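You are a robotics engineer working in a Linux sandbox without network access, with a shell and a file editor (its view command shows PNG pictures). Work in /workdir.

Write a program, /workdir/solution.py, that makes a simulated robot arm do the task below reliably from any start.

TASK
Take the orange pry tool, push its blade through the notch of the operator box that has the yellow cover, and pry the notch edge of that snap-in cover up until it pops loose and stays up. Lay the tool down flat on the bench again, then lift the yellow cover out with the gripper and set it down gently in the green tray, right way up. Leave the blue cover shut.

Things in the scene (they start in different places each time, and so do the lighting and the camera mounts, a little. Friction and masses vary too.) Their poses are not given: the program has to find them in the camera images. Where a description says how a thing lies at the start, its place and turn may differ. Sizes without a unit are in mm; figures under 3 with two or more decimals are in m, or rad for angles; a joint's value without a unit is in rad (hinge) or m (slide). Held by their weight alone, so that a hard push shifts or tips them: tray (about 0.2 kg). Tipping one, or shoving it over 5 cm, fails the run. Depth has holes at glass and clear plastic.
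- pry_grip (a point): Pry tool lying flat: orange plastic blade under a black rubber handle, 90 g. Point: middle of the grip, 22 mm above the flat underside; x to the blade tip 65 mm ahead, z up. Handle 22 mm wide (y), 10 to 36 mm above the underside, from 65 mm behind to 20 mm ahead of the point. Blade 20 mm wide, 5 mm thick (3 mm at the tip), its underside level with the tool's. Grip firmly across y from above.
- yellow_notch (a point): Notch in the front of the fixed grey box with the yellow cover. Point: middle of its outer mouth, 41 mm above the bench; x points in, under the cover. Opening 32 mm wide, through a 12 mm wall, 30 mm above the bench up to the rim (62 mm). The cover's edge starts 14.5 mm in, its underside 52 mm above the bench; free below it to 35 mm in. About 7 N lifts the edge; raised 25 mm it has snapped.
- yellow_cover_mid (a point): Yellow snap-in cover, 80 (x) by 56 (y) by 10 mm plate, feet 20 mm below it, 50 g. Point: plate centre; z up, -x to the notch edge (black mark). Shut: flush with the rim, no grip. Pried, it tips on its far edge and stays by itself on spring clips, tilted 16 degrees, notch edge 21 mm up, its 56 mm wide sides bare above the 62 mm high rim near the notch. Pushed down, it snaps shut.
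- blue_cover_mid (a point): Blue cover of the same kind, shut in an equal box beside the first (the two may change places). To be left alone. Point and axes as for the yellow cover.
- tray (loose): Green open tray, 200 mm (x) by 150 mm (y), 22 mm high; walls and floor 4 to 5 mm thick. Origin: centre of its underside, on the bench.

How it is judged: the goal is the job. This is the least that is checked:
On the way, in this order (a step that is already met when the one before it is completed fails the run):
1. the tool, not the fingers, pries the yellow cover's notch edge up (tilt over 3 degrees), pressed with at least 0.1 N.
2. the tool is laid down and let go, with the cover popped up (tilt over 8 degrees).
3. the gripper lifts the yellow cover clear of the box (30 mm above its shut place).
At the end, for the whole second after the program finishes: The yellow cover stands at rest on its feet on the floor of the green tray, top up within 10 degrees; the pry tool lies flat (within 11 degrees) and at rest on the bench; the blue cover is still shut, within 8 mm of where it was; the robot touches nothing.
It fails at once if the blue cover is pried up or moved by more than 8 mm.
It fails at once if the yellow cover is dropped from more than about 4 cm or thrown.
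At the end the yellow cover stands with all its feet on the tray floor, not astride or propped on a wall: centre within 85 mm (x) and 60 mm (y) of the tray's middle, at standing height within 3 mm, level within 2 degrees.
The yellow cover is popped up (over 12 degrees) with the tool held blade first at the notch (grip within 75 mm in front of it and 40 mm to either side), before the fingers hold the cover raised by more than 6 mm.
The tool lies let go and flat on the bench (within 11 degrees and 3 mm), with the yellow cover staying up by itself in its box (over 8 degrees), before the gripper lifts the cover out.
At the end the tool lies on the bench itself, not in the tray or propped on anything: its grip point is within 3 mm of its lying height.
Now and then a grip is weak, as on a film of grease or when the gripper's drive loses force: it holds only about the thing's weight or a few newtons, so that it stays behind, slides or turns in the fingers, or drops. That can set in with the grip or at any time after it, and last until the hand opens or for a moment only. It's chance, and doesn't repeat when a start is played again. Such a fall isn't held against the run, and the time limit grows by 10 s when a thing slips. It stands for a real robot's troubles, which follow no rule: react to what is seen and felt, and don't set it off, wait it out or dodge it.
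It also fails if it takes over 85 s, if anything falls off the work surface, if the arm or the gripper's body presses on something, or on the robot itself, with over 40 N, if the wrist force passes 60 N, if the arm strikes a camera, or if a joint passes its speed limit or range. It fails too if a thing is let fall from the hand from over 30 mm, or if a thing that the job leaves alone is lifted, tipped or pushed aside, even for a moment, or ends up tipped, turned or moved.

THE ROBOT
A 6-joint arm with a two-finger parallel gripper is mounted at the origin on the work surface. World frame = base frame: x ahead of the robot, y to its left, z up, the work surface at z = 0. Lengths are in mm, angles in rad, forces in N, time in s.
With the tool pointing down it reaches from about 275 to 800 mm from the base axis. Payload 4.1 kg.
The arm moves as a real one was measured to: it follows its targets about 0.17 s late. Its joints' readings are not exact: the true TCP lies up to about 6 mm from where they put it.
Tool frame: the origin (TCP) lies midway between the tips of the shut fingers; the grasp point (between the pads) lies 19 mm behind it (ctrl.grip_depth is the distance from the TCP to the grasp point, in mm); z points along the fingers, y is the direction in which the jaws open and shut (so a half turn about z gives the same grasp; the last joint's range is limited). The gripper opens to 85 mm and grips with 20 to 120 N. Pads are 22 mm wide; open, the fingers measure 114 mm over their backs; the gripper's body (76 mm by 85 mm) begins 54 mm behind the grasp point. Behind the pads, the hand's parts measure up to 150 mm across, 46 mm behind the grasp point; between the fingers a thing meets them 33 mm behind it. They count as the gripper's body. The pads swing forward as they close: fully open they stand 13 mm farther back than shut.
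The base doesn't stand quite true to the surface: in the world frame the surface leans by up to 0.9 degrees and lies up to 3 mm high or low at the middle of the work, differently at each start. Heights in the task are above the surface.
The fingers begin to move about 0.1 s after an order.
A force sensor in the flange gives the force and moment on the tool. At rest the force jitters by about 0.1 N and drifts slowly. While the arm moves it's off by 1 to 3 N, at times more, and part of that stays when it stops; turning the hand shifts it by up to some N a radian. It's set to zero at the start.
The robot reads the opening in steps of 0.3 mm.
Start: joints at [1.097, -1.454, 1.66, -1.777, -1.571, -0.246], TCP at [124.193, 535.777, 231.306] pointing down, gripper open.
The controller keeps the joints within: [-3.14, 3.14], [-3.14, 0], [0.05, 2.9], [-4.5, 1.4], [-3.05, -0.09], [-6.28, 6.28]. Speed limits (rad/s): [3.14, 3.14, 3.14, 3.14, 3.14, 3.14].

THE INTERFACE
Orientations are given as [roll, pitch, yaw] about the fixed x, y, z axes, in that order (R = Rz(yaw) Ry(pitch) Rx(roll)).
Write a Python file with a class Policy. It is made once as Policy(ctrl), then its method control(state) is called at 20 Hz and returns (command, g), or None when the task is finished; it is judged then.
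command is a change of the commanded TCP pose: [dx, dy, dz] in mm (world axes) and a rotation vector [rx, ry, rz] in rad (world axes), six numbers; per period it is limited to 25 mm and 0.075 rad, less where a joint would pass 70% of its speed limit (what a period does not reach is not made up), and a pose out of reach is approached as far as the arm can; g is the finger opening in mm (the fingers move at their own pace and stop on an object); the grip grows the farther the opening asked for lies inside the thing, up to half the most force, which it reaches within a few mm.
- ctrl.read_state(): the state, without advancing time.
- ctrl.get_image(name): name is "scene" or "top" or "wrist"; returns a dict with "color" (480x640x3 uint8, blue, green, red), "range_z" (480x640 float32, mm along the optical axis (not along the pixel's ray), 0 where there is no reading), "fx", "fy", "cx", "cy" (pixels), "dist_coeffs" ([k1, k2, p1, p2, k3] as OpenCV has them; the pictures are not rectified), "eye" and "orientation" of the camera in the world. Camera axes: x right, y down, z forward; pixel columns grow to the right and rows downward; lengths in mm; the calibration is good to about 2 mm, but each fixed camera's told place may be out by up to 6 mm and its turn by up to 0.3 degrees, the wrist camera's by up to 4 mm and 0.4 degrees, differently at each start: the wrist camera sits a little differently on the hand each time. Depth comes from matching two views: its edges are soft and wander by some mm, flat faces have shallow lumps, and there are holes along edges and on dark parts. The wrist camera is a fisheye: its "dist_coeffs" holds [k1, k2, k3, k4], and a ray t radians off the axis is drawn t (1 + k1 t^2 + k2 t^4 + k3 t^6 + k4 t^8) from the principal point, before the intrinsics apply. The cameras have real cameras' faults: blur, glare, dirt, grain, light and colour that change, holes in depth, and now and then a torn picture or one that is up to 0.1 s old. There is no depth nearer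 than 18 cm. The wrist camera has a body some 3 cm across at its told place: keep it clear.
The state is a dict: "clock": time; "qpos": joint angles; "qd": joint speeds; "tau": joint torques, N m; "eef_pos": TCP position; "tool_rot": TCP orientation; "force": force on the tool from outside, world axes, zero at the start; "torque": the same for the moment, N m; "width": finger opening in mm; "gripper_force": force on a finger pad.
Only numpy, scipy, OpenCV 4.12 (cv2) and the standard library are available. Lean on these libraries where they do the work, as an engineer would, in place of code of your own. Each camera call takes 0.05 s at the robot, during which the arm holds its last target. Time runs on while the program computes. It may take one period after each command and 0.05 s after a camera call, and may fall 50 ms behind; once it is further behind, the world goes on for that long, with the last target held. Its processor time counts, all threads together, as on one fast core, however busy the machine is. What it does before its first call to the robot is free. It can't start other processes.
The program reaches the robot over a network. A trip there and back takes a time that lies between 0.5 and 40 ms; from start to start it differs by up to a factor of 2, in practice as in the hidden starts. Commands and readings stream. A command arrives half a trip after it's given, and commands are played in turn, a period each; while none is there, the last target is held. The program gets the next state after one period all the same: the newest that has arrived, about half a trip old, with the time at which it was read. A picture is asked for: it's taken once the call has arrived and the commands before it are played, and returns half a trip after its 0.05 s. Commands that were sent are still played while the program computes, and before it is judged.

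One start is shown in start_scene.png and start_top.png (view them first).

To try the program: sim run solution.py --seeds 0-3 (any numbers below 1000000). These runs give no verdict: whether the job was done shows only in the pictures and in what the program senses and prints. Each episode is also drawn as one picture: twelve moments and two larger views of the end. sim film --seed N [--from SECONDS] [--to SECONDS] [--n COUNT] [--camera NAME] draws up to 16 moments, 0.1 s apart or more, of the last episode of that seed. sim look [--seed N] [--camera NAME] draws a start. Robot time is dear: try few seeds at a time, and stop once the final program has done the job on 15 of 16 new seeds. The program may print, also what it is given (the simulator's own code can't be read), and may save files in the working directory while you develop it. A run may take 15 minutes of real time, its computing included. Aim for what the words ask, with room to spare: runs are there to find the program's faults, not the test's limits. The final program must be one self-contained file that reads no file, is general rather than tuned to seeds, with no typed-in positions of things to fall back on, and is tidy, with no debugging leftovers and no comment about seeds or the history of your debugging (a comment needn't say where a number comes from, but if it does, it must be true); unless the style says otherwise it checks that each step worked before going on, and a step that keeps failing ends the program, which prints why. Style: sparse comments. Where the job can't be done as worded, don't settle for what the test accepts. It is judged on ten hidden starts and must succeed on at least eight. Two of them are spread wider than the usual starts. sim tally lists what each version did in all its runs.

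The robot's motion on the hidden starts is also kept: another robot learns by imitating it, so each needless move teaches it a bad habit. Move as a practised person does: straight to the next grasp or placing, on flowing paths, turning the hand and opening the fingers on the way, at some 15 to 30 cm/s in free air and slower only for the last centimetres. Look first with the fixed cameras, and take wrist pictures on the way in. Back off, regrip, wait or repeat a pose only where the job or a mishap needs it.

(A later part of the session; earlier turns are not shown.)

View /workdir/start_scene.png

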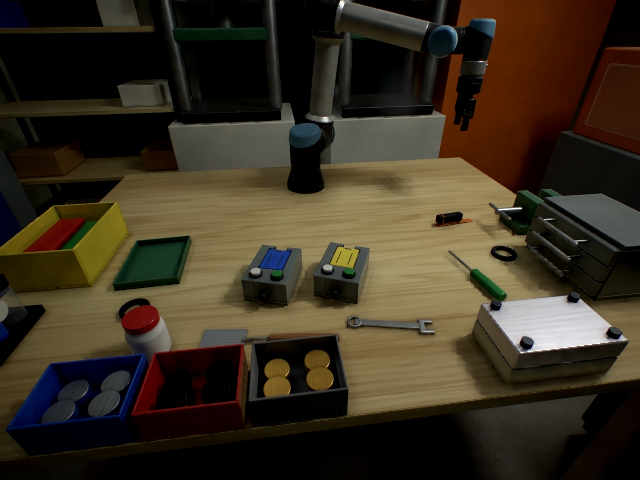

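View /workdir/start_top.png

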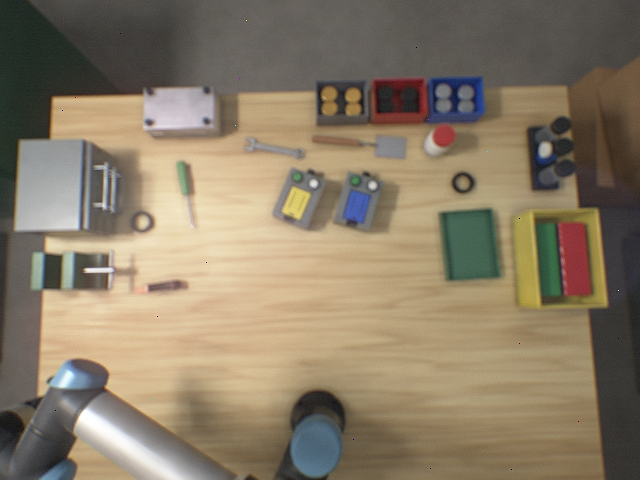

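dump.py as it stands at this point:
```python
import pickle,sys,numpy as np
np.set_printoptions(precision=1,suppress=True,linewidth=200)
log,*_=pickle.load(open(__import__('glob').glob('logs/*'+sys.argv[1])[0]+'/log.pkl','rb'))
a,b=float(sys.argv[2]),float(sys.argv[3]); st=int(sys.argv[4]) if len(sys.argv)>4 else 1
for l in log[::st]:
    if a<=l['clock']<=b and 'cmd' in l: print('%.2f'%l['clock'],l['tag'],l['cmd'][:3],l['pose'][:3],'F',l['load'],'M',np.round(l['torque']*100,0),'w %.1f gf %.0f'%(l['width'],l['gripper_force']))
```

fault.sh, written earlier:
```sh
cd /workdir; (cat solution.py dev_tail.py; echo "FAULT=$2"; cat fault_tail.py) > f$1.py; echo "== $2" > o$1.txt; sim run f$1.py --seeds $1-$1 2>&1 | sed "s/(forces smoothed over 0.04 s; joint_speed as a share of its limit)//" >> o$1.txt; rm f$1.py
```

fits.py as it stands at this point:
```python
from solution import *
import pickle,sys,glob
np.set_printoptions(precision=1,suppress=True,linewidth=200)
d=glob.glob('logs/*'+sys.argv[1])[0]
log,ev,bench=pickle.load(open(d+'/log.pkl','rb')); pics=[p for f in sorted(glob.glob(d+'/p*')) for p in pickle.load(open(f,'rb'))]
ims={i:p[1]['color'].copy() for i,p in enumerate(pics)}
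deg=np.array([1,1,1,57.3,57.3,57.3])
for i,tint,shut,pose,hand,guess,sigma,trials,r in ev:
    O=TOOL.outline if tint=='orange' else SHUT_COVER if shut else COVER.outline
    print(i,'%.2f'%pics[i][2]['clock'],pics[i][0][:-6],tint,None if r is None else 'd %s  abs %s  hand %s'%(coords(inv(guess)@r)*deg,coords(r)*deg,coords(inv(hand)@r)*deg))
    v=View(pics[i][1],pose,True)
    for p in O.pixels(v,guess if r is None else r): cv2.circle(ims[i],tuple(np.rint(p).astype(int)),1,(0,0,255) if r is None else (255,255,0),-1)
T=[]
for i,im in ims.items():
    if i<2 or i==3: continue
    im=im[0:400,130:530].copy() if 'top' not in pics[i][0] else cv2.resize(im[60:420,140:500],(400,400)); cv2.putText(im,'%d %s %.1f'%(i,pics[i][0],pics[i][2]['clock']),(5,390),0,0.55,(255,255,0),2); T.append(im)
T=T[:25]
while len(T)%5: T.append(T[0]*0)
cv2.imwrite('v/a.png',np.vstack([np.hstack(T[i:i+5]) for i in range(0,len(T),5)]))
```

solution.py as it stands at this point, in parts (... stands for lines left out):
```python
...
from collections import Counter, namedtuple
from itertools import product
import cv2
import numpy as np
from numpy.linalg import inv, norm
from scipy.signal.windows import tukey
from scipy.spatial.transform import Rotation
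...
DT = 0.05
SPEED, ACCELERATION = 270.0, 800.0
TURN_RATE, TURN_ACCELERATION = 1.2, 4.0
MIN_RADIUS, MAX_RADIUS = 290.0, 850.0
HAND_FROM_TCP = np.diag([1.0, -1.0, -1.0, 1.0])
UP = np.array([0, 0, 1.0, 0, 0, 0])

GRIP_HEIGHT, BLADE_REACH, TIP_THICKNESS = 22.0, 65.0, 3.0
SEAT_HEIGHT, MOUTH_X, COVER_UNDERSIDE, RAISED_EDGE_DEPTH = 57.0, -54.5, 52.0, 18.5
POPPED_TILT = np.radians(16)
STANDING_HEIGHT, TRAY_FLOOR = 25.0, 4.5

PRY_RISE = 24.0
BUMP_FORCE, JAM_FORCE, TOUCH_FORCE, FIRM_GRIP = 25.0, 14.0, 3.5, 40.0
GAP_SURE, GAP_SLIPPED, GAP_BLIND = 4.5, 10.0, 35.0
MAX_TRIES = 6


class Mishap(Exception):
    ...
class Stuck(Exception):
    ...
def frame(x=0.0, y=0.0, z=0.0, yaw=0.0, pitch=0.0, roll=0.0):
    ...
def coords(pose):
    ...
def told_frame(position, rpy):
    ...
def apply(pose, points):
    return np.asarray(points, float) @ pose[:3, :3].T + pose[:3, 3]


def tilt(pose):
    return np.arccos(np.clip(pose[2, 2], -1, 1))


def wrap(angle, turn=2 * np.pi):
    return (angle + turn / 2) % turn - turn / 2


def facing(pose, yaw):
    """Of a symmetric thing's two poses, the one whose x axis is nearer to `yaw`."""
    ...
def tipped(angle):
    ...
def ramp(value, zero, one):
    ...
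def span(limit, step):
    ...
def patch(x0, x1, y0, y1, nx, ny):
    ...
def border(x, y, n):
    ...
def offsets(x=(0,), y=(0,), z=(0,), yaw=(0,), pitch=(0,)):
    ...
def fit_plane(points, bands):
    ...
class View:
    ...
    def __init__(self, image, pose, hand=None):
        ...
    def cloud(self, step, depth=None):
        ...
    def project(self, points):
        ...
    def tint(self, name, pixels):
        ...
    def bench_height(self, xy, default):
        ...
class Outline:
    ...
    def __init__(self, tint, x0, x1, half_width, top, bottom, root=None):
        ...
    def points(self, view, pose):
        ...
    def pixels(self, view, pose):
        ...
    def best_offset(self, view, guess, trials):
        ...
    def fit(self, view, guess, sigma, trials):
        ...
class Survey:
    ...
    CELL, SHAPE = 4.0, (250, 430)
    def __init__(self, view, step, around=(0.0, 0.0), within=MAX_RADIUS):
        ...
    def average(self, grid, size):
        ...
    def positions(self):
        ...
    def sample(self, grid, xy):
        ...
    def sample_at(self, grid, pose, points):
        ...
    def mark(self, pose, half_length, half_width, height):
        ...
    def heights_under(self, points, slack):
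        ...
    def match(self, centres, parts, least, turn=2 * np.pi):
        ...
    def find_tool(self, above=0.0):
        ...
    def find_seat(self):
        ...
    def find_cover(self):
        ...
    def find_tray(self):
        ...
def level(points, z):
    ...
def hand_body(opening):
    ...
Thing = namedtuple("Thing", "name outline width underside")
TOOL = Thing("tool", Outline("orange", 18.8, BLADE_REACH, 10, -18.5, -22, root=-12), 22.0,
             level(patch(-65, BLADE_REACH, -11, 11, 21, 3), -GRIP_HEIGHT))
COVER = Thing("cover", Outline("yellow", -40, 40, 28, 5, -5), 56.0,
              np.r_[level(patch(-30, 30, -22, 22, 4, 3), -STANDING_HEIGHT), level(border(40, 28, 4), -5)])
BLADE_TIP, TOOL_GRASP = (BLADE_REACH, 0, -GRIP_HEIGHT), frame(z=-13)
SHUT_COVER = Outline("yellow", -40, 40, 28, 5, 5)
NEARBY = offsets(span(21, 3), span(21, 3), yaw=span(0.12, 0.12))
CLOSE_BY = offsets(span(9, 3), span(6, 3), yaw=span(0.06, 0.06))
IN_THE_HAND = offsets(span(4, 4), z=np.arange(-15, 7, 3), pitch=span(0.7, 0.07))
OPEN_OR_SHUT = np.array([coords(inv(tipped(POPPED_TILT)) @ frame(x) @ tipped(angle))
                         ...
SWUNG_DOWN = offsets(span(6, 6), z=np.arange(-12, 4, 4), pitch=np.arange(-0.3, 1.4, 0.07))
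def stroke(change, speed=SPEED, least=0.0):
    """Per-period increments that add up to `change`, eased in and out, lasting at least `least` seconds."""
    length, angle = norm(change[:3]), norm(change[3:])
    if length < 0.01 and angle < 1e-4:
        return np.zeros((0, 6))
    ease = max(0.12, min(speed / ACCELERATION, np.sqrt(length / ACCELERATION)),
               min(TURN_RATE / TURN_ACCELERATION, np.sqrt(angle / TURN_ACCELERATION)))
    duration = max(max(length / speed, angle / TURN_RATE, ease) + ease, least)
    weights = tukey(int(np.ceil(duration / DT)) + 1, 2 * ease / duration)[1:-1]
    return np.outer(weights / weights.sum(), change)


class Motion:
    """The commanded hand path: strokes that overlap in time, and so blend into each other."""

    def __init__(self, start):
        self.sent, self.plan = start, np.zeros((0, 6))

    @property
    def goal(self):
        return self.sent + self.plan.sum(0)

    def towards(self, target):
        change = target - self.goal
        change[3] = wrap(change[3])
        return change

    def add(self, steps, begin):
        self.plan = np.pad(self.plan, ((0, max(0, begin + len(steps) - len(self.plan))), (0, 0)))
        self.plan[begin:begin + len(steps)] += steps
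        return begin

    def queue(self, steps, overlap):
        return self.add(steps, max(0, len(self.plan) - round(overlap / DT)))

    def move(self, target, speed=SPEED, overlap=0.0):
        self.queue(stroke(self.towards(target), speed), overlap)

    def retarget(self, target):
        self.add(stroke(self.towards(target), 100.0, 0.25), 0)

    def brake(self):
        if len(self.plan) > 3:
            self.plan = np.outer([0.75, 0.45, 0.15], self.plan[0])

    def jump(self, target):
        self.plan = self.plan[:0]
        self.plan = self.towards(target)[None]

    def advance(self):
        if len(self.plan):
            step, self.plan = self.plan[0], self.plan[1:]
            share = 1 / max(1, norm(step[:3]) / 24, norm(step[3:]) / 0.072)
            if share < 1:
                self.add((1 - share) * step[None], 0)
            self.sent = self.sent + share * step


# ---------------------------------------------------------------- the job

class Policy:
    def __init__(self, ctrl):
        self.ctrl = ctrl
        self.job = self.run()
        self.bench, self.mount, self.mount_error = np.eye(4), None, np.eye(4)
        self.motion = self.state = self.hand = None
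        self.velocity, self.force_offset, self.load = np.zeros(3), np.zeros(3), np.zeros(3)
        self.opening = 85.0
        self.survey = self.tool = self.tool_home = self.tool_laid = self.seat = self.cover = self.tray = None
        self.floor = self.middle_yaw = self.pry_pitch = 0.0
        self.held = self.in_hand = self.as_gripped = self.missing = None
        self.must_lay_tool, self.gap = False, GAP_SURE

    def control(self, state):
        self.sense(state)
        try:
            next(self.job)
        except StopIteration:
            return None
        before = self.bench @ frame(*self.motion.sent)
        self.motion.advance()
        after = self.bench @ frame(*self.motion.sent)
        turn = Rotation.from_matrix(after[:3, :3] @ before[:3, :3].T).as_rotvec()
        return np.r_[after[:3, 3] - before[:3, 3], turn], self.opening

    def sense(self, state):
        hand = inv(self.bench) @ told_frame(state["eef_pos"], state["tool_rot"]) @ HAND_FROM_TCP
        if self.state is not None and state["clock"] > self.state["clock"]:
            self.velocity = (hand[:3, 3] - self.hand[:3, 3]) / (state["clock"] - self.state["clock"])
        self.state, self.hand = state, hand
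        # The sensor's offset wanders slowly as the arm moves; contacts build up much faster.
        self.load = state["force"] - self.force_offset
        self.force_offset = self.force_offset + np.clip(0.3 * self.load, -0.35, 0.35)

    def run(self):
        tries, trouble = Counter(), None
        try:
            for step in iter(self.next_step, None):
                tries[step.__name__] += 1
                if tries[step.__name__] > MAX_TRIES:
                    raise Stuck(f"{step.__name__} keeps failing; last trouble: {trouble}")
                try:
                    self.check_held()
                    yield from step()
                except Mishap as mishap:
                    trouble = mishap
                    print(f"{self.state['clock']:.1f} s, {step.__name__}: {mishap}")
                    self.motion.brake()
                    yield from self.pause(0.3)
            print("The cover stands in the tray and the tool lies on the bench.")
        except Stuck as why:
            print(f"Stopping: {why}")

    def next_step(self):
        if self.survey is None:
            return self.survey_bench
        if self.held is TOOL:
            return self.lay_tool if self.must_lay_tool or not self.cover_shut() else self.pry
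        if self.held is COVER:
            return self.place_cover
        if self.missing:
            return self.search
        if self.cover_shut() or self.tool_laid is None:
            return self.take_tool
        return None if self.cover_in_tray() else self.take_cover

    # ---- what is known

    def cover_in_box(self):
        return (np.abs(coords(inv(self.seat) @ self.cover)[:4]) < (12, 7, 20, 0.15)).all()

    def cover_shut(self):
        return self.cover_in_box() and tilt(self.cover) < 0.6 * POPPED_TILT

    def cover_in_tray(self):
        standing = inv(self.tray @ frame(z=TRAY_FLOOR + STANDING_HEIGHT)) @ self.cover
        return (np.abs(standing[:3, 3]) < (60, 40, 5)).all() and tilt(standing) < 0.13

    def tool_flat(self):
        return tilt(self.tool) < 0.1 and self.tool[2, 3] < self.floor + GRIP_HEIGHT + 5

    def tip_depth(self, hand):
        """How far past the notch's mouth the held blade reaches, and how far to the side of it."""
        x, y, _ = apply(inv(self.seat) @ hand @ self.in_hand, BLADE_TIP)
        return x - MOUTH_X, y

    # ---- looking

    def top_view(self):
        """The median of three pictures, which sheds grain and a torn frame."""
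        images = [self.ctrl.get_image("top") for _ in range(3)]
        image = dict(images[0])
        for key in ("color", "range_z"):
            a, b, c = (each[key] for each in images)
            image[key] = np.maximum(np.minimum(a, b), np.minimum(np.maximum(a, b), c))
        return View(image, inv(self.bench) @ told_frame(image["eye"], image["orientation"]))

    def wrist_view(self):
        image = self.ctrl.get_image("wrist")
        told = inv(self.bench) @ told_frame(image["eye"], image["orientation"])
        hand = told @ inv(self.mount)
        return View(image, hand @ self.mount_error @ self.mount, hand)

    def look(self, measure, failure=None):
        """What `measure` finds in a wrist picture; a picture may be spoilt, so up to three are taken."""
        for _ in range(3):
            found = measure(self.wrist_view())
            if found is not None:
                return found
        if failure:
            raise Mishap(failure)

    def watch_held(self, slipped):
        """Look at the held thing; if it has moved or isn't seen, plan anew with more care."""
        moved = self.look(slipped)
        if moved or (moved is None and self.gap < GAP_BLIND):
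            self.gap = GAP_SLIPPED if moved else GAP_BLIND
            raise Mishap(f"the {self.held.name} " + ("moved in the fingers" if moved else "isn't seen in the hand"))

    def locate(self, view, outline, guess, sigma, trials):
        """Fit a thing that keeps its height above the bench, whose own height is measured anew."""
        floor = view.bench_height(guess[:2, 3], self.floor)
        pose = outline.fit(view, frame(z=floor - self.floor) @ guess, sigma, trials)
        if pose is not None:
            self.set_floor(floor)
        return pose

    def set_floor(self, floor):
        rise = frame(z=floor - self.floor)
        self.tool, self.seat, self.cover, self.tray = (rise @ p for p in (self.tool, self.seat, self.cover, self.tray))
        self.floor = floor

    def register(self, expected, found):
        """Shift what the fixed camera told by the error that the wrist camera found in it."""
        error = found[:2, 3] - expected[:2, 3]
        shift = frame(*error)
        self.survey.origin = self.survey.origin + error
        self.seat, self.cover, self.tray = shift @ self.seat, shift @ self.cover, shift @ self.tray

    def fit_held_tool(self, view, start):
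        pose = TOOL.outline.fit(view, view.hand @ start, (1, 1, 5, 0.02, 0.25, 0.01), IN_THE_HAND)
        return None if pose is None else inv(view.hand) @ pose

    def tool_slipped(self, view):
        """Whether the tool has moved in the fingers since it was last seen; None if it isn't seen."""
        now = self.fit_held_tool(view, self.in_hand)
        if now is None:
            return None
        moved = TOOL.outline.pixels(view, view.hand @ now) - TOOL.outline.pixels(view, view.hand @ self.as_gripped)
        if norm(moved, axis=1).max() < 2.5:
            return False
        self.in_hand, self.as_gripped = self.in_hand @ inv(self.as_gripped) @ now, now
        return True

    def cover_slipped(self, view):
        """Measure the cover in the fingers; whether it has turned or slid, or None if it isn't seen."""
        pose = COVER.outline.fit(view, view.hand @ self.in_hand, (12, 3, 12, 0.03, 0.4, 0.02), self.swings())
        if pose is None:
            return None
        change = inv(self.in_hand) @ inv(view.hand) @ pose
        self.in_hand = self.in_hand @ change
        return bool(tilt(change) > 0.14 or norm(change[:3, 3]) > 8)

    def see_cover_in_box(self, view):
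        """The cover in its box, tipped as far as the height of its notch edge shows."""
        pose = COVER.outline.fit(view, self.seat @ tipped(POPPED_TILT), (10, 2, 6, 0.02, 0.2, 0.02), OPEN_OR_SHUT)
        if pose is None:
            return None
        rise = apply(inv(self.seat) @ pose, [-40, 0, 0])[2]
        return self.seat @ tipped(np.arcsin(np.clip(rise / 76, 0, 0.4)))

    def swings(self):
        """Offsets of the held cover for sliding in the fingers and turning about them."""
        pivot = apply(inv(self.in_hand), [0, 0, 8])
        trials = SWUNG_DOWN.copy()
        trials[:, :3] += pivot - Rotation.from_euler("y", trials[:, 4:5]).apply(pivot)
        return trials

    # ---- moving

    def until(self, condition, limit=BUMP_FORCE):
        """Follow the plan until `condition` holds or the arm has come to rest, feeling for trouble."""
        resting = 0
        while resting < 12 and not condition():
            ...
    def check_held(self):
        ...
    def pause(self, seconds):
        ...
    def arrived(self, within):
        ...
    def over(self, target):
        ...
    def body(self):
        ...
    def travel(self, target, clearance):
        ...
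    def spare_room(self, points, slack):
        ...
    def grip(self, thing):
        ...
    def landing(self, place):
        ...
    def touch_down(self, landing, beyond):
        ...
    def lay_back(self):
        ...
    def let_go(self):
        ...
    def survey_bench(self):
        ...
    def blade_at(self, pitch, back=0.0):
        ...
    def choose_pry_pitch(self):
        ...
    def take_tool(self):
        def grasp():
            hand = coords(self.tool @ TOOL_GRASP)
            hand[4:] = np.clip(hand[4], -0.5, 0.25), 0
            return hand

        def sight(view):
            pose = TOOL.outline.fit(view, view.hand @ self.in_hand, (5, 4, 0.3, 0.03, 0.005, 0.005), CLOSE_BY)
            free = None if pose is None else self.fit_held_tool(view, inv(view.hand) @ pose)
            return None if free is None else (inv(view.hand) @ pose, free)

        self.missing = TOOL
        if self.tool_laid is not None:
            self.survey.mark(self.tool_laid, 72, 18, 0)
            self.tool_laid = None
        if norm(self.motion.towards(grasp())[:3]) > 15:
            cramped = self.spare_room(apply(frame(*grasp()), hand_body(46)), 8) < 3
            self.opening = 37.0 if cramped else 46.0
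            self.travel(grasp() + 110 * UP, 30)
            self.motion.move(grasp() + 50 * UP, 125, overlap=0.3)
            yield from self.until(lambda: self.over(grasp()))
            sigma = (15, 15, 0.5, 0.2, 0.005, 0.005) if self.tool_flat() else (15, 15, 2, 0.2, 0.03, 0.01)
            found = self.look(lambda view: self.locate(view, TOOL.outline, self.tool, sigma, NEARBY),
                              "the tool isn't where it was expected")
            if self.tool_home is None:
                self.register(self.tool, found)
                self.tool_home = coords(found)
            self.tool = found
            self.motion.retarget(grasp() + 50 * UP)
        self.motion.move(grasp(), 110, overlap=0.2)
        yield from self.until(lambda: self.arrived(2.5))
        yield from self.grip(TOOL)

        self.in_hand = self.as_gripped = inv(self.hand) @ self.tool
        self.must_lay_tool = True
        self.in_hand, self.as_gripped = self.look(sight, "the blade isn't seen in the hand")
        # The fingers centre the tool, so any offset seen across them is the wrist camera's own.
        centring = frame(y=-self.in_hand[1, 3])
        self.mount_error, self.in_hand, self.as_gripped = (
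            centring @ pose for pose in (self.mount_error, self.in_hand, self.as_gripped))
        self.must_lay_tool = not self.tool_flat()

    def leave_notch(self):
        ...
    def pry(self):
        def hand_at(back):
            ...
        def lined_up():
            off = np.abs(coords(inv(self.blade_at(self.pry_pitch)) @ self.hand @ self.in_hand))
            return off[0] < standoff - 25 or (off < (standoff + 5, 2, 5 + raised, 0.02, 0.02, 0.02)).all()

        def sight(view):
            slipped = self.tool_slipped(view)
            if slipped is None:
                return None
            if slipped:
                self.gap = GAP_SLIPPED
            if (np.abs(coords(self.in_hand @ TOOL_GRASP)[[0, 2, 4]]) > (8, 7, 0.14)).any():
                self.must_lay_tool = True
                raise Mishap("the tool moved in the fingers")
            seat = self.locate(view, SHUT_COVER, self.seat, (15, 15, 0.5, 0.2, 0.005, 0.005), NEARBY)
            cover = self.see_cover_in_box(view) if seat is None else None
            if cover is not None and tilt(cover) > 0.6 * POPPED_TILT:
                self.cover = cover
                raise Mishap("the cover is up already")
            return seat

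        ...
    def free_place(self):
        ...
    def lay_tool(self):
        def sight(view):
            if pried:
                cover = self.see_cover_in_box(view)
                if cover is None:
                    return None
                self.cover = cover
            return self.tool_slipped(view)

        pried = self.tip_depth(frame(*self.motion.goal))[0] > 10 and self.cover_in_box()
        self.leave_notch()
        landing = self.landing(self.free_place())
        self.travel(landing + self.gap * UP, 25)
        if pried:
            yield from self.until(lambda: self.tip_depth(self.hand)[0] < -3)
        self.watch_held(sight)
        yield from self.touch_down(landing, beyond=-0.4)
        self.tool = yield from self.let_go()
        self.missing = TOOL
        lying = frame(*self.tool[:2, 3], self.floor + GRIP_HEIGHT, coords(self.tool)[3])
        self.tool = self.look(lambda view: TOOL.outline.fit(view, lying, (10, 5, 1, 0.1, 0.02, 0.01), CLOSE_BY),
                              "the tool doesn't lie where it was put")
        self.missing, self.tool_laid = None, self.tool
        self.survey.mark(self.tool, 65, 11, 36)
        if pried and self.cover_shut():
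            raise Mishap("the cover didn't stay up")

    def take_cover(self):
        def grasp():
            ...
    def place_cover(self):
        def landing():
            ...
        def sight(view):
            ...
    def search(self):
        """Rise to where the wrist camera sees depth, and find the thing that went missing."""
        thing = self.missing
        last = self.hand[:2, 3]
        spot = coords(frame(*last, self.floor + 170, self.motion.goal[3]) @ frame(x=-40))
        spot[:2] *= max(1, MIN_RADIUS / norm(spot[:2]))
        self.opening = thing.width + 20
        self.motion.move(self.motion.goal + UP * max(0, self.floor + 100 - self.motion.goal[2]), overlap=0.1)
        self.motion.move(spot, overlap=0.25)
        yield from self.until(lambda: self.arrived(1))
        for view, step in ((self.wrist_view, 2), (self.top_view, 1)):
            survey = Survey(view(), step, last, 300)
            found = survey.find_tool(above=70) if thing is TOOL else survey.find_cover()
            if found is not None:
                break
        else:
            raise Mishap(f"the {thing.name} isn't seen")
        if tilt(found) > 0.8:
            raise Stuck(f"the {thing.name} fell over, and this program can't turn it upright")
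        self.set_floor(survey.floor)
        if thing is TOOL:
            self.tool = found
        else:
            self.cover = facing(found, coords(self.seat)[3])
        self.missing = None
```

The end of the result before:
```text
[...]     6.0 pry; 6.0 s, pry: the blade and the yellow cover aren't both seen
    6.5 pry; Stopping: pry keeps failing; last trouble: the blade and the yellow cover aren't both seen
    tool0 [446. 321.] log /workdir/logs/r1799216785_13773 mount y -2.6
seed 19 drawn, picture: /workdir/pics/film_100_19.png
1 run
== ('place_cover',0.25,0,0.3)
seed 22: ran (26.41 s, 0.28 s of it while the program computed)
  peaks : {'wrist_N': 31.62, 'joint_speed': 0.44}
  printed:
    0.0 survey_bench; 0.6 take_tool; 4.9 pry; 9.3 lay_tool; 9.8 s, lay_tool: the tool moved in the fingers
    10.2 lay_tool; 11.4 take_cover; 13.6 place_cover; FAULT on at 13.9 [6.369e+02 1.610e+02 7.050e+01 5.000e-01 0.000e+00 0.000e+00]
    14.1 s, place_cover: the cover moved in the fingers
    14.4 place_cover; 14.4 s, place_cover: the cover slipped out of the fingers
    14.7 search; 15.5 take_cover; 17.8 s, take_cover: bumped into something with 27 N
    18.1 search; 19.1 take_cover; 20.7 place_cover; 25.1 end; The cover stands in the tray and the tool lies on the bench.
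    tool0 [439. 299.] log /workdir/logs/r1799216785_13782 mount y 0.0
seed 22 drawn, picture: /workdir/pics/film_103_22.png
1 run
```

```bash
cd /workdir; sed -i 's/return off\[0\] < standoff - 25 or/return norm(off[:3]) < standoff - 25 or/' solution.py; sed -i 's/View(pics\[i\]\[1\],pose,True)/View(pics[i][1],pose,hand)/' fits.py; python3 dump.py 13775 3.8 4.7; python3 dump.py 13782 17.1 18.0; python3 fits.py 13782 | tail -12
```

View /workdir/v/a.png

```text
3.84 take_tool [390.1 250.3   9.9] [390.1 250.3   9.9] F [-0.4 -0.5  0.6] M [-7.  3.  3.] w 26.5 gf 0
3.89 take_tool [390.1 250.3   9.9] [390.3 250.4  10.1] F [0.9 0.3 2.9] M [  1. -22.   6.] w 20.9 gf 59
3.94 take_tool [390.1 250.3   9.9] [390.3 250.4  10.1] F [-1.4 -0.7  4.7] M [-10.  29.   5.] w 20.9 gf 59
3.99 pry [390.1 250.3  11. ] [390.3 250.4  10.1] F [-1.4 -0.3  4.3] M [-11.  32.   4.] w 20.9 gf 59
4.10 pry [390.1 250.3  14.7] [390.3 250.4  10.1] F [ 0.6 -0.  -1.3] M [-4. -5.  6.] w 21.2 gf 45
4.15 pry [390.1 250.3  21.2] [390.1 250.3  10. ] F [-0.  -0.  -1.7] M [-6.  3.  5.] w 21.8 gf 8
4.20 pry [390.1 250.3  28.8] [390.  250.3  10.7] F [ 0.1  0.1 -1.8] M [-2.  5.  6.] w 21.8 gf 5
4.25 pry [390.1 250.3  35.3] [389.9 250.3  12.7] F [ 0.9  0.6 -1.4] M [1. 4. 5.] w 21.8 gf 4
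4.30 pry [390.  250.   39.2] [389.9 250.3  16.5] F [-0.3  0.6 -1.8] M [-0.  7.  5.] w 21.8 gf 4
4.35 pry [389.8 249.5  40.5] [390.  250.3  21.6] F [-0.  1. -1.] M [-5.  5.  4.] w 21.8 gf 3
4.40 pry [389.5 248.7  40.6] [390.2 250.3  27.1] F [ 0.6 -0.1  0.7] M [-6.  3.  5.] w 21.8 gf 3
4.45 pry [389.1 247.7  40.8] [390.3 250.1  32. ] F [-0.3  0.3 -0.1] M [-4.  4.  6.] w 21.8 gf 3
4.50 pry [388.7 246.6  40.9] [390.2 249.9  35.5] F [-0.5  0.3  0.4] M [0. 5. 7.] w 21.5 gf 4
4.55 pry [388.4 245.8  41. ] [390.  249.3  37.8] F [0.6 1.2 0.9] M [-6.  2.  3.] w 14.7 gf 0
4.60 pry [388.2 245.3  41.1] [389.6 248.6  39.1] F [-0.1  0.1 -1.1] M [-9.  5.  5.] w 13.1 gf 0
4.65 pry [388.1 245.1  41.1] [389.2 247.8  39.9] F [-1.2  0.7  0.1] M [-6.  5.  4.] w 13.1 gf 0
4.70 pry [388.1 245.1  41.1] [388.9 247.   40.4] F [-0.2  0.2  0.3] M [-7.  7.  4.] w 17.8 gf 0
17.11 take_cover [648.  169.   58.5] [648.  168.9  66. ] F [0.4 0.  1.1] M [ 18. -39.   2.] w 76.1 gf 0
17.16 take_cover [648. 169.  57.] [648.  169.   64.3] F [-0.3  0.1  0.2] M [ 16. -38.   4.] w 76.1 gf 0
17.21 take_cover [648.  169.   56.3] [648.  169.   62.5] F [ 0.4 -0.5 -0.1] M [ 14. -39.   5.] w 76.1 gf 0
17.26 take_cover [648.  169.   56.3] [648.1 169.   60.9] F [-1.4  0.3 12. ] M [-49.  44.  -3.] w 76.1 gf 7
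17.31 take_cover [647.  168.9  64.1] [648.3 168.9  60.3] F [-8.5 -0.  25.6] M [-114.  300.  -40.] w 76.1 gf 13
17.36 take_cover [647.  168.9  64.1] [648.4 168.9  60.1] F [-11.5   0.   31.9] M [-154.  415.  -55.] w 76.1 gf 17
17.41 take_cover [647.  168.9  64.1] [648.2 168.9  60.5] F [-6.1  0.2 17.6] M [-80. 225. -32.] w 76.1 gf 10
17.46 take_cover [647.  168.9  64.1] [647.9 169.   61.4] F [ 2.1  0.3 -1. ] M [  4. -42.   5.] w 76.1 gf 1
17.51 take_cover [647.  168.9  64.1] [647.5 168.9  62.2] F [ 1.1  0.4 -2.2] M [ 13. -38.   1.] w 76.1 gf 0
17.56 take_cover [647.  168.9  64.1] [647.3 168.9  62.9] F [ 0.8 -0.6 -1.1] M [ 14. -37.   4.] w 76.1 gf 0
17.61 take_cover [647.  168.9  64.1] [647.2 168.9  63.4] F [ 1.  -0.2 -0.6] M [ 14. -37.   3.] w 76.1 gf 0
17.66 take_cover [647.  168.9  64.1] [647.1 168.9  63.7] F [ 0.8 -0.3 -0.7] M [ 13. -38.   2.] w 76.1 gf 0
17.71 take_cover [647.  168.9  64.1] [647.1 168.9  63.9] F [ 0.4 -0.  -0.8] M [ 14. -38.   3.] w 76.1 gf 0
17.76 take_cover [647.  168.9  64.1] [647.1 168.9  64. ] F [ 0.6 -0.  -0.4] M [ 13. -39.   4.] w 76.1 gf 0
17.81 take_cover [647.  168.9  64.1] [647.1 168.9  64.1] F [ 0.2  0.1 -0.2] M [ 13. -39.   4.] w 76.1 gf 0
17.86 take_cover [647.  168.9  64.1] [647.1 168.9  64.1] F [ 0.1 -0.2 -0. ] M [ 13. -38.   4.] w 76.1 gf 0
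17.91 take_cover [647.  168.9  64.1] [647.  168.9  64.1] F [-0.2  0.4 -0.2] M [ 12. -39.   3.] w 76.1 gf 0
17.96 take_cover [647.  168.9  64.1] [647.  168.9  64.1] F [-0.3  0.3 -0. ] M [ 15. -37.   3.] w 76.1 gf 0
6 4.86 pry yellow d [ 0.8  1.7  0.  -0.2 -0.   0. ]  abs [657.3 171.5  57.5  29.6  -0.    0. ]  hand [ 60.4 245.2  47.7 136.1   0.    0. ]
7 9.82 lay_tool yellow d [-6.1  0.8 -0.7 -0.   0.  -0.4]  abs [654.  170.5  68.2  29.6  16.   -0.4]  hand [123.8   2.2 -11.8   0.6  16.   -0.4]
7 9.82 lay_tool orange d [ 0.5  0.1 -1.5  0.2 -3.1  0. ]  abs [546.1 108.3  91.3  29.9  -3.2   0. ]  hand [-0.7  0.1 11.3  0.8 -3.2 -0. ]
8 10.19 lay_tool orange d [ 0.2  0.   0.5 -0.   1.1 -0. ]  abs [526.6  97.4  74.1  29.7  -1.8   0. ]  hand [-0.7  0.1 10.4  0.6 -1.9 -0. ]
9 11.40 lay_tool orange d [-0.8 -0.4  0.7 -0.1 -0.3 -0. ]  abs [525.2  95.9  23.1  29.6  -0.3  -0. ]  hand [-1.4 -0.3  4.7  0.6 -3.3 -0. ]
10 12.81 take_cover yellow d [-6.6  0.9 -0.1  0.  -0.6  0. ]  abs [653.9 170.5  69.4  29.6  16.    0. ]  hand [14.3  0.9 -9.2  0.  15.9  0. ]
11 14.07 place_cover yellow d [ 3.1  0.4 -7.5  0.1  0.8  0.7]  abs [654.5 171.3  98.   29.7  16.8   0.8]  hand [20.1  0.6 -3.   0.1 16.8  0.8]
13 16.29 take_cover yellow d [4.8 5.1 0.2 8.9 0.2 0.1]  abs [651.4 169.7  69.9  30.2  13.5   4.3]  hand [ 22.7   3.1 -56.6   8.7   0.6   0.2]
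15 19.67 take_cover yellow d [ 3.4  1.6  0.3  1.6 -0.2  0.1]  abs [651.9 169.8  69.9  30.2  13.    4. ]  hand [ 23.8   1.6 -52.7   1.5  13.    4. ]
16 21.12 place_cover yellow d [ 0.6  0.2  0.3 -0.2  0.8  0.6]  abs [652.3 170.2 108.   30.1  13.9   4.6]  hand [20.   0.4  5.8 -0.1 13.9  4.6]
17 23.34 place_cover yellow d [-0.1  0.3  0.5  0.1 -1.6  0.1]  abs [ 505.  -322.3   62.6    3.3   -1.3    0.2]  hand [20.   0.6  6.4 -0.2 12.3  4.7]
18 25.05 place_cover yellow d [-1.1  0.1  1.  -0.   0.1  0.1]  abs [ 501.3 -330.6   31.6    2.8    0.1    0.1]  hand [ 16.5   1.7 -58.8  -1.2   0.4   0.2]
```

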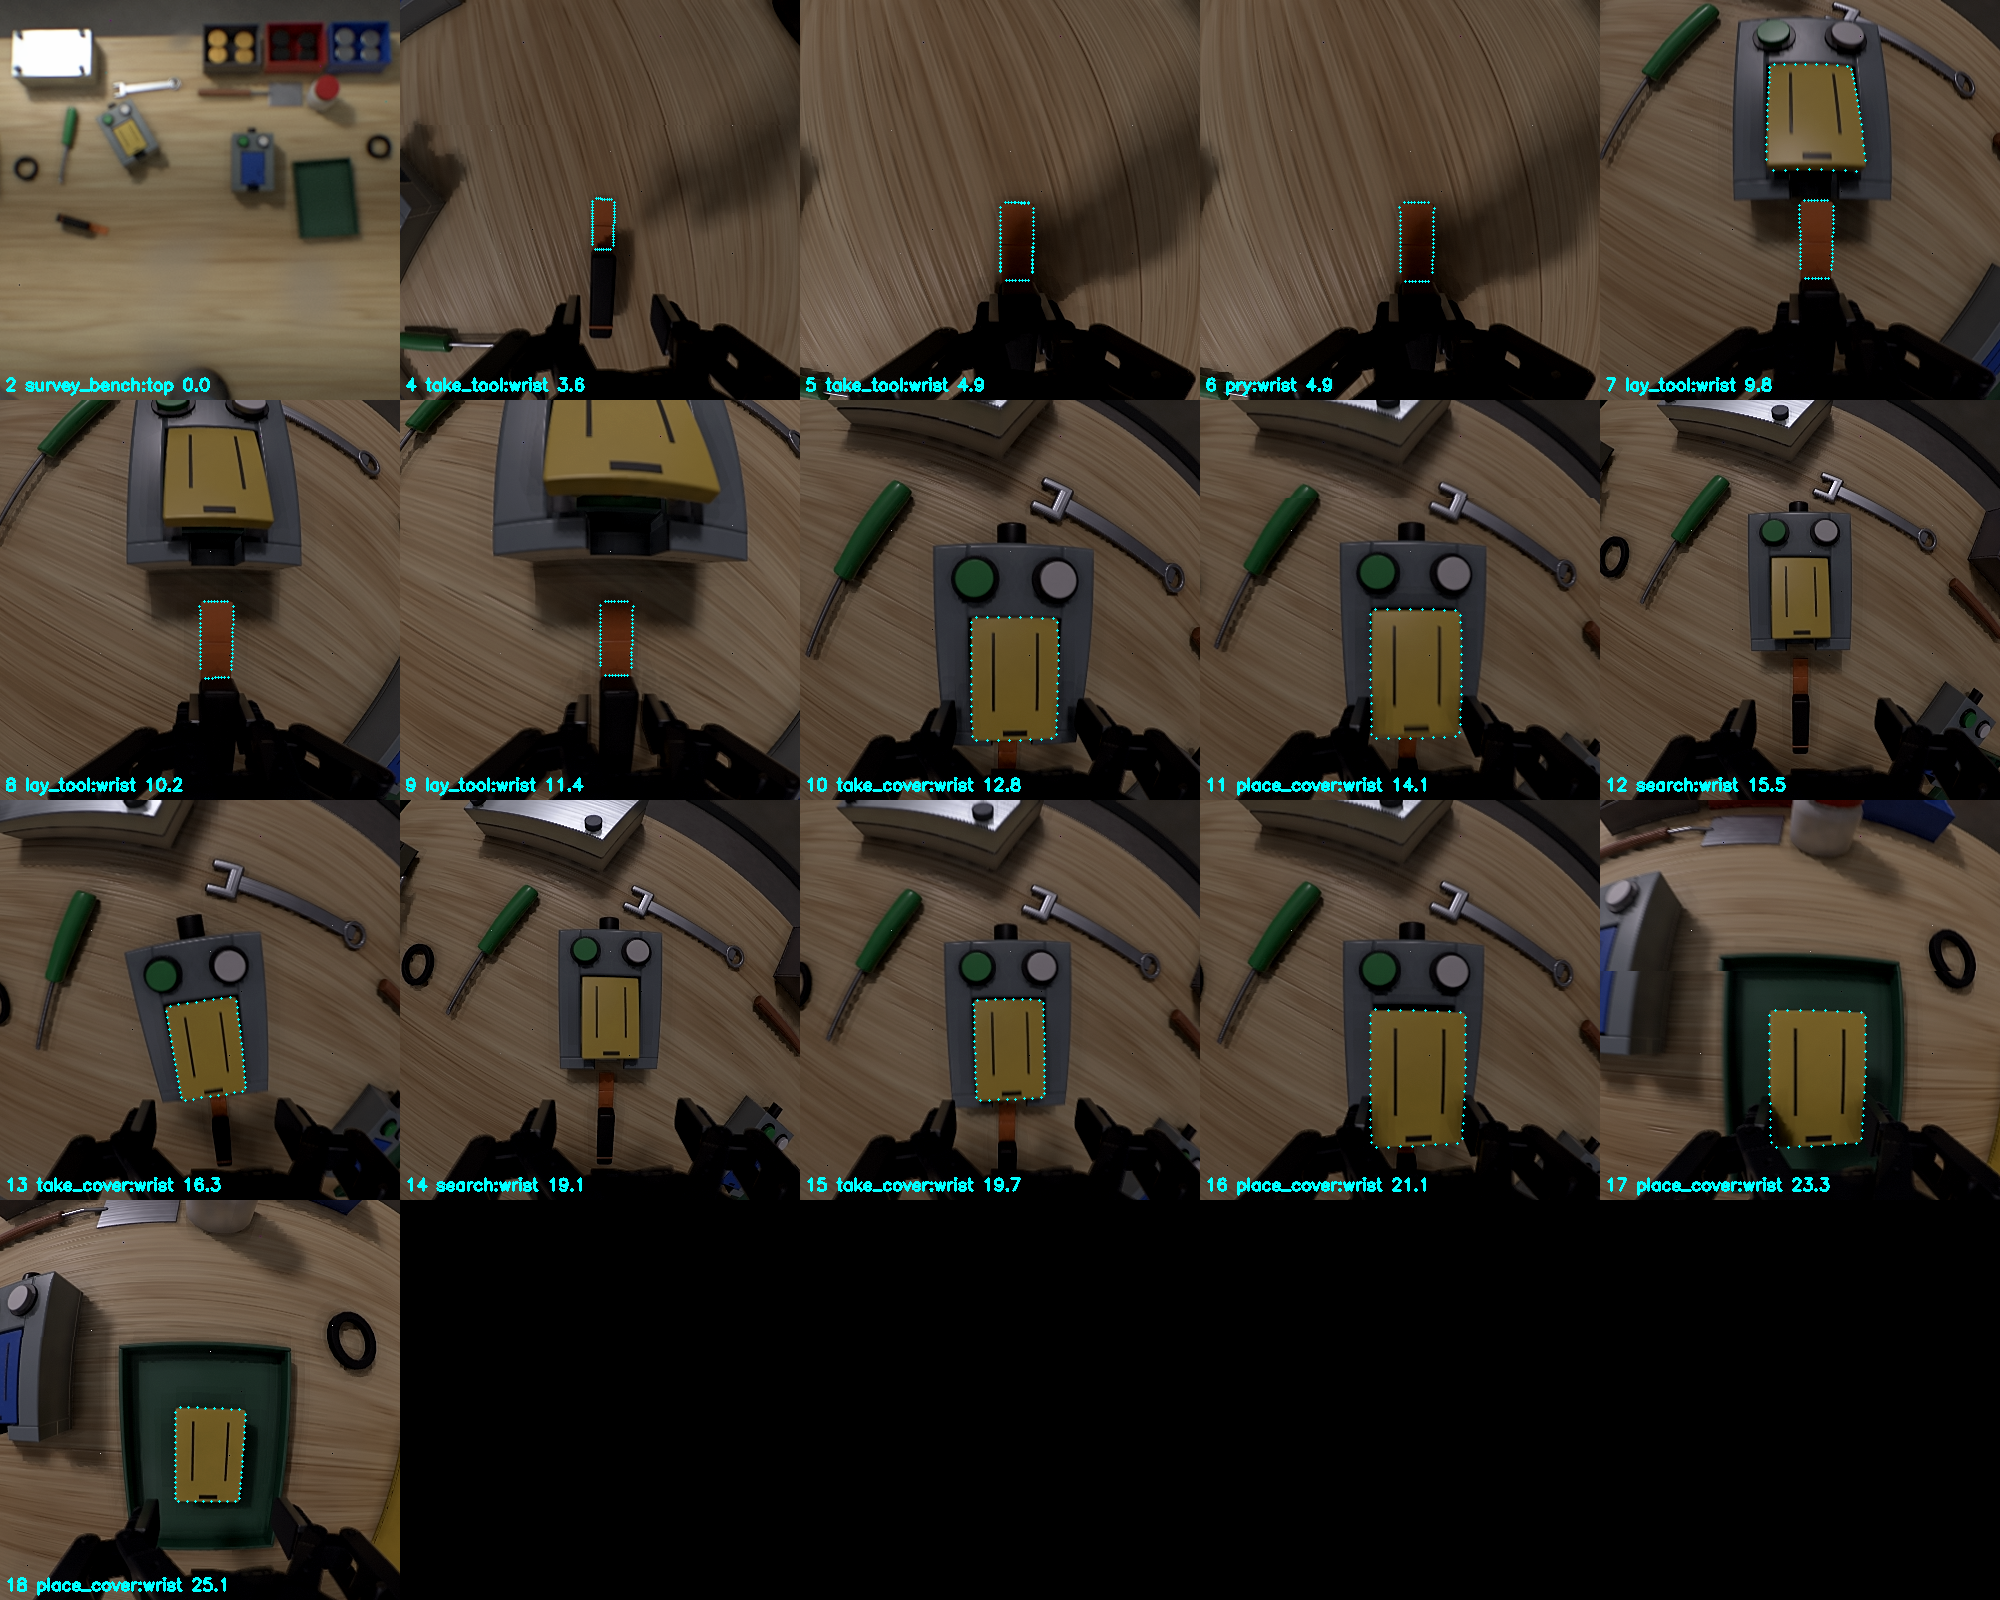

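```bash
cd /workdir; python3 - <<'E'
s=open('solution.py').read()
def rep(a,b,n=1):
    global s
    assert s.count(a)==n,(a,s.count(a)); s=s.replace(a,b)
def block(a,b,new):
    global s
    i=s.index(a); j=s.index(b,i) if b else len(s); s=s[:i]+new+s[j:]
rep("< (12, 7, 20, 0.15)).all()","< (25, 15, 22, 0.4)).all()")
rep('''    def cover_shut(self):
        return self.cover_in_box() and tilt(self.cover) < 0.6 * POPPED_TILT
''','''    def edge_rise(self, cover):
        return apply(inv(self.seat) @ cover, [-40, 0, 0])[2]

    def cover_shut(self):
        return self.cover_in_box() and self.edge_rise(self.cover) < POPPED_RISE
''')
rep('''        rise = apply(inv(self.seat) @ pose, [-40, 0, 0])[2]
        return self.seat @ tipped(np.arcsin(np.clip(rise / 76, 0, 0.4)))''','''        return self.seat @ tipped(np.arcsin(np.clip(self.edge_rise(pose) / 76, 0, 0.4)))''')
rep("tilt(cover) > 0.6 * POPPED_TILT","self.edge_rise(cover) > POPPED_RISE")
rep("PRY_RISE = 24.0","PRY_RISE, POPPED_RISE = 24.0, 12.5")
block("    def tool_slipped(self","    def see_cover_in_box",'''    def tool_slipped(self, view):
        """Measure the tool in the fingers; whether it has turned or slid far, or None if it isn't seen."""
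        now = self.fit_held_tool(view, self.in_hand)
        if now is None:
            return None
        shift = TOOL.outline.pixels(view, view.hand @ now) - TOOL.outline.pixels(view, view.hand @ self.as_gripped)
        if norm(shift, axis=1).max() < 2.5:
            return False
        change = inv(self.as_gripped) @ now
        self.in_hand, self.as_gripped, self.gap = self.in_hand @ change, now, GAP_SLIPPED
        return is_large(change)

    def cover_slipped(self, view):
        """Measure the cover in the fingers; whether it has turned or slid far, or None if it isn't seen."""
        pivot = apply(inv(self.in_hand), [0, 0, 8])
        swings = SWUNG_DOWN.copy()
        swings[:, :3] += pivot - Rotation.from_euler("y", swings[:, 4:5]).apply(pivot)
        pose = COVER.outline.fit(view, view.hand @ self.in_hand, (12, 3, 12, 0.03, 0.4, 0.02), swings)
        if pose is None:
            return None
        change = inv(self.in_hand) @ inv(view.hand) @ pose
        self.in_hand = self.in_hand @ change
        return is_large(change)

''')
block("    def swings(self)","    # ---- moving","")
rep('''def wrap(angle''','''def is_large(slip):
    return bool(tilt(slip) > 0.14 or norm(slip[:3, 3]) > 8)


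def wrap(angle''')
block("            slipped = self.tool_slipped(view)\n            if slipped is None","                self.must_lay_tool = True",'''            if self.tool_slipped(view) is None:
                return None
            if is_large(inv(self.as_taken) @ self.in_hand):
''')
rep("        self.must_lay_tool = not self.tool_flat()\n","        self.as_taken, self.must_lay_tool = self.in_hand, not self.tool_flat()\n")
rep("self.held = self.in_hand = self.as_gripped = self.missing = None","self.held = self.in_hand = self.as_taken = self.as_gripped = self.missing = None")
s=s.replace("as_gripped","as_last_seen")
rep('''        landing = self.landing(self.free_place())
        self.travel(landing + self.gap * UP, 25)
''','''        place = self.free_place()
        self.travel(self.landing(place) + self.gap * UP, 25)
''')
rep('''        yield from self.touch_down(landing, beyond=-0.4)''','''        self.motion.retarget(self.landing(place) + self.gap * UP)
        yield from self.touch_down(self.landing(place), beyond=-0.4)''')
rep('''            self.cover = facing(found, coords(self.seat)[3])
''','''            rough = facing(found, coords(self.seat)[3])
            self.cover = self.look(lambda view: COVER.outline.fit(view, rough, (10, 10, 1, 0.2, 0.03, 0.03), NEARBY),
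                                   "the cover's outline isn't seen")
''')
open('solution.py','w').write(s)
E
rm -r logs/r*; bash fault.sh 19 "('place_cover',0.1,0.6,0.95)" & bash fault.sh 22 "('place_cover',0.25,0,0.3)" & bash fault.sh 23 "('place_cover',1.0,0,0.2)" & bash fault.sh 24 "('place_cover',0.8,0.8,99)" & wait; cat o19.txt o22.txt o23.txt o24.txt
```

```text
== ('place_cover',0.1,0.6,0.95)
seed 19: stopped at 15.52 s: the force at the wrist passed 60 N (15.52 s, 0.22 s of it while the program computed)
  peaks : {'wrist_N': 66.05, 'joint_speed': 0.54}
  printed:
    0.0 survey_bench; 0.5 take_tool; 3.6 pry; 8.8 lay_tool; 10.4 take_cover; 12.6 place_cover; FAULT on at 12.7 [484.1 190.5  68.6  -0.   -0.   -0. ]
seed 19 drawn, picture: /workdir/pics/film_105_19.png
1 run
== ('place_cover',0.25,0,0.3)
seed 22: ran (26.28 s, 0.3 s of it while the program computed)
  peaks : {'wrist_N': 11.07, 'joint_speed': 0.44}
  printed:
    0.0 survey_bench; 0.6 take_tool; 4.9 pry; 9.3 lay_tool; 11.0 take_cover; 13.1 place_cover; FAULT on at 13.4 [6.367e+02 1.607e+02 7.090e+01 5.000e-01 0.000e+00 0.000e+00]
    13.6 s, place_cover: the cover moved in the fingers
    13.9 place_cover; 13.9 s, place_cover: the cover slipped out of the fingers
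    14.2 search; 15.1 s, search: the cover isn't seen
    15.6 search; 16.2 s, search: the cover isn't seen
    16.8 search; 17.4 s, search: the cover isn't seen
    17.9 search; 18.6 take_cover; 20.6 place_cover; 24.9 end; The cover stands in the tray and the tool lies on the bench.
    tool0 [438. 300.] log /workdir/logs/r1799216912_20912 mount y -0.0
seed 22 drawn, picture: /workdir/pics/film_104_22.png
1 run
== ('place_cover',1.0,0,0.2)
seed 23: ran (21.08 s, 0.32 s of it while the program computed)
  peaks : {'wrist_N': 13.34, 'joint_speed': 0.29}
  printed:
    0.0 survey_bench; 0.6 take_tool; 3.8 pry; 7.4 lay_tool; 9.0 take_cover; 11.2 place_cover; FAULT on at 12.2 [ 4.767e+02  6.450e+01  1.248e+02 -1.000e-01 -0.000e+00 -0.000e+00]
    12.6 s, place_cover: the cover slipped out of the fingers
    12.9 search; 13.7 take_cover; 16.1 place_cover; 19.7 end; The cover stands in the tray and the tool lies on the bench.
    tool0 [457. 337.] log /workdir/logs/r1799216912_20915 mount y 0.0
seed 23 drawn, picture: /workdir/pics/film_106_23.png
1 run
== ('place_cover',0.8,0.8,99)
seed 24: ran (18.04 s, 0.33 s of it while the program computed)
  peaks : {'wrist_N': 10.93, 'joint_speed': 0.4}
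  printed:
    0.0 survey_bench; 0.6 take_tool; 4.0 pry; 9.1 lay_tool; 10.7 take_cover; 12.8 place_cover; FAULT on at 13.7 [ 5.095e+02 -1.089e+02  1.264e+02  3.000e-01 -0.000e+00 -0.000e+00]
    16.7 end; The cover stands in the tray and the tool lies on the bench.
    tool0 [566. 435.] log /workdir/logs/r1799216912_20918 mount y -3.0
seed 24 drawn, picture: /workdir/pics/film_107_24.png
1 run
```

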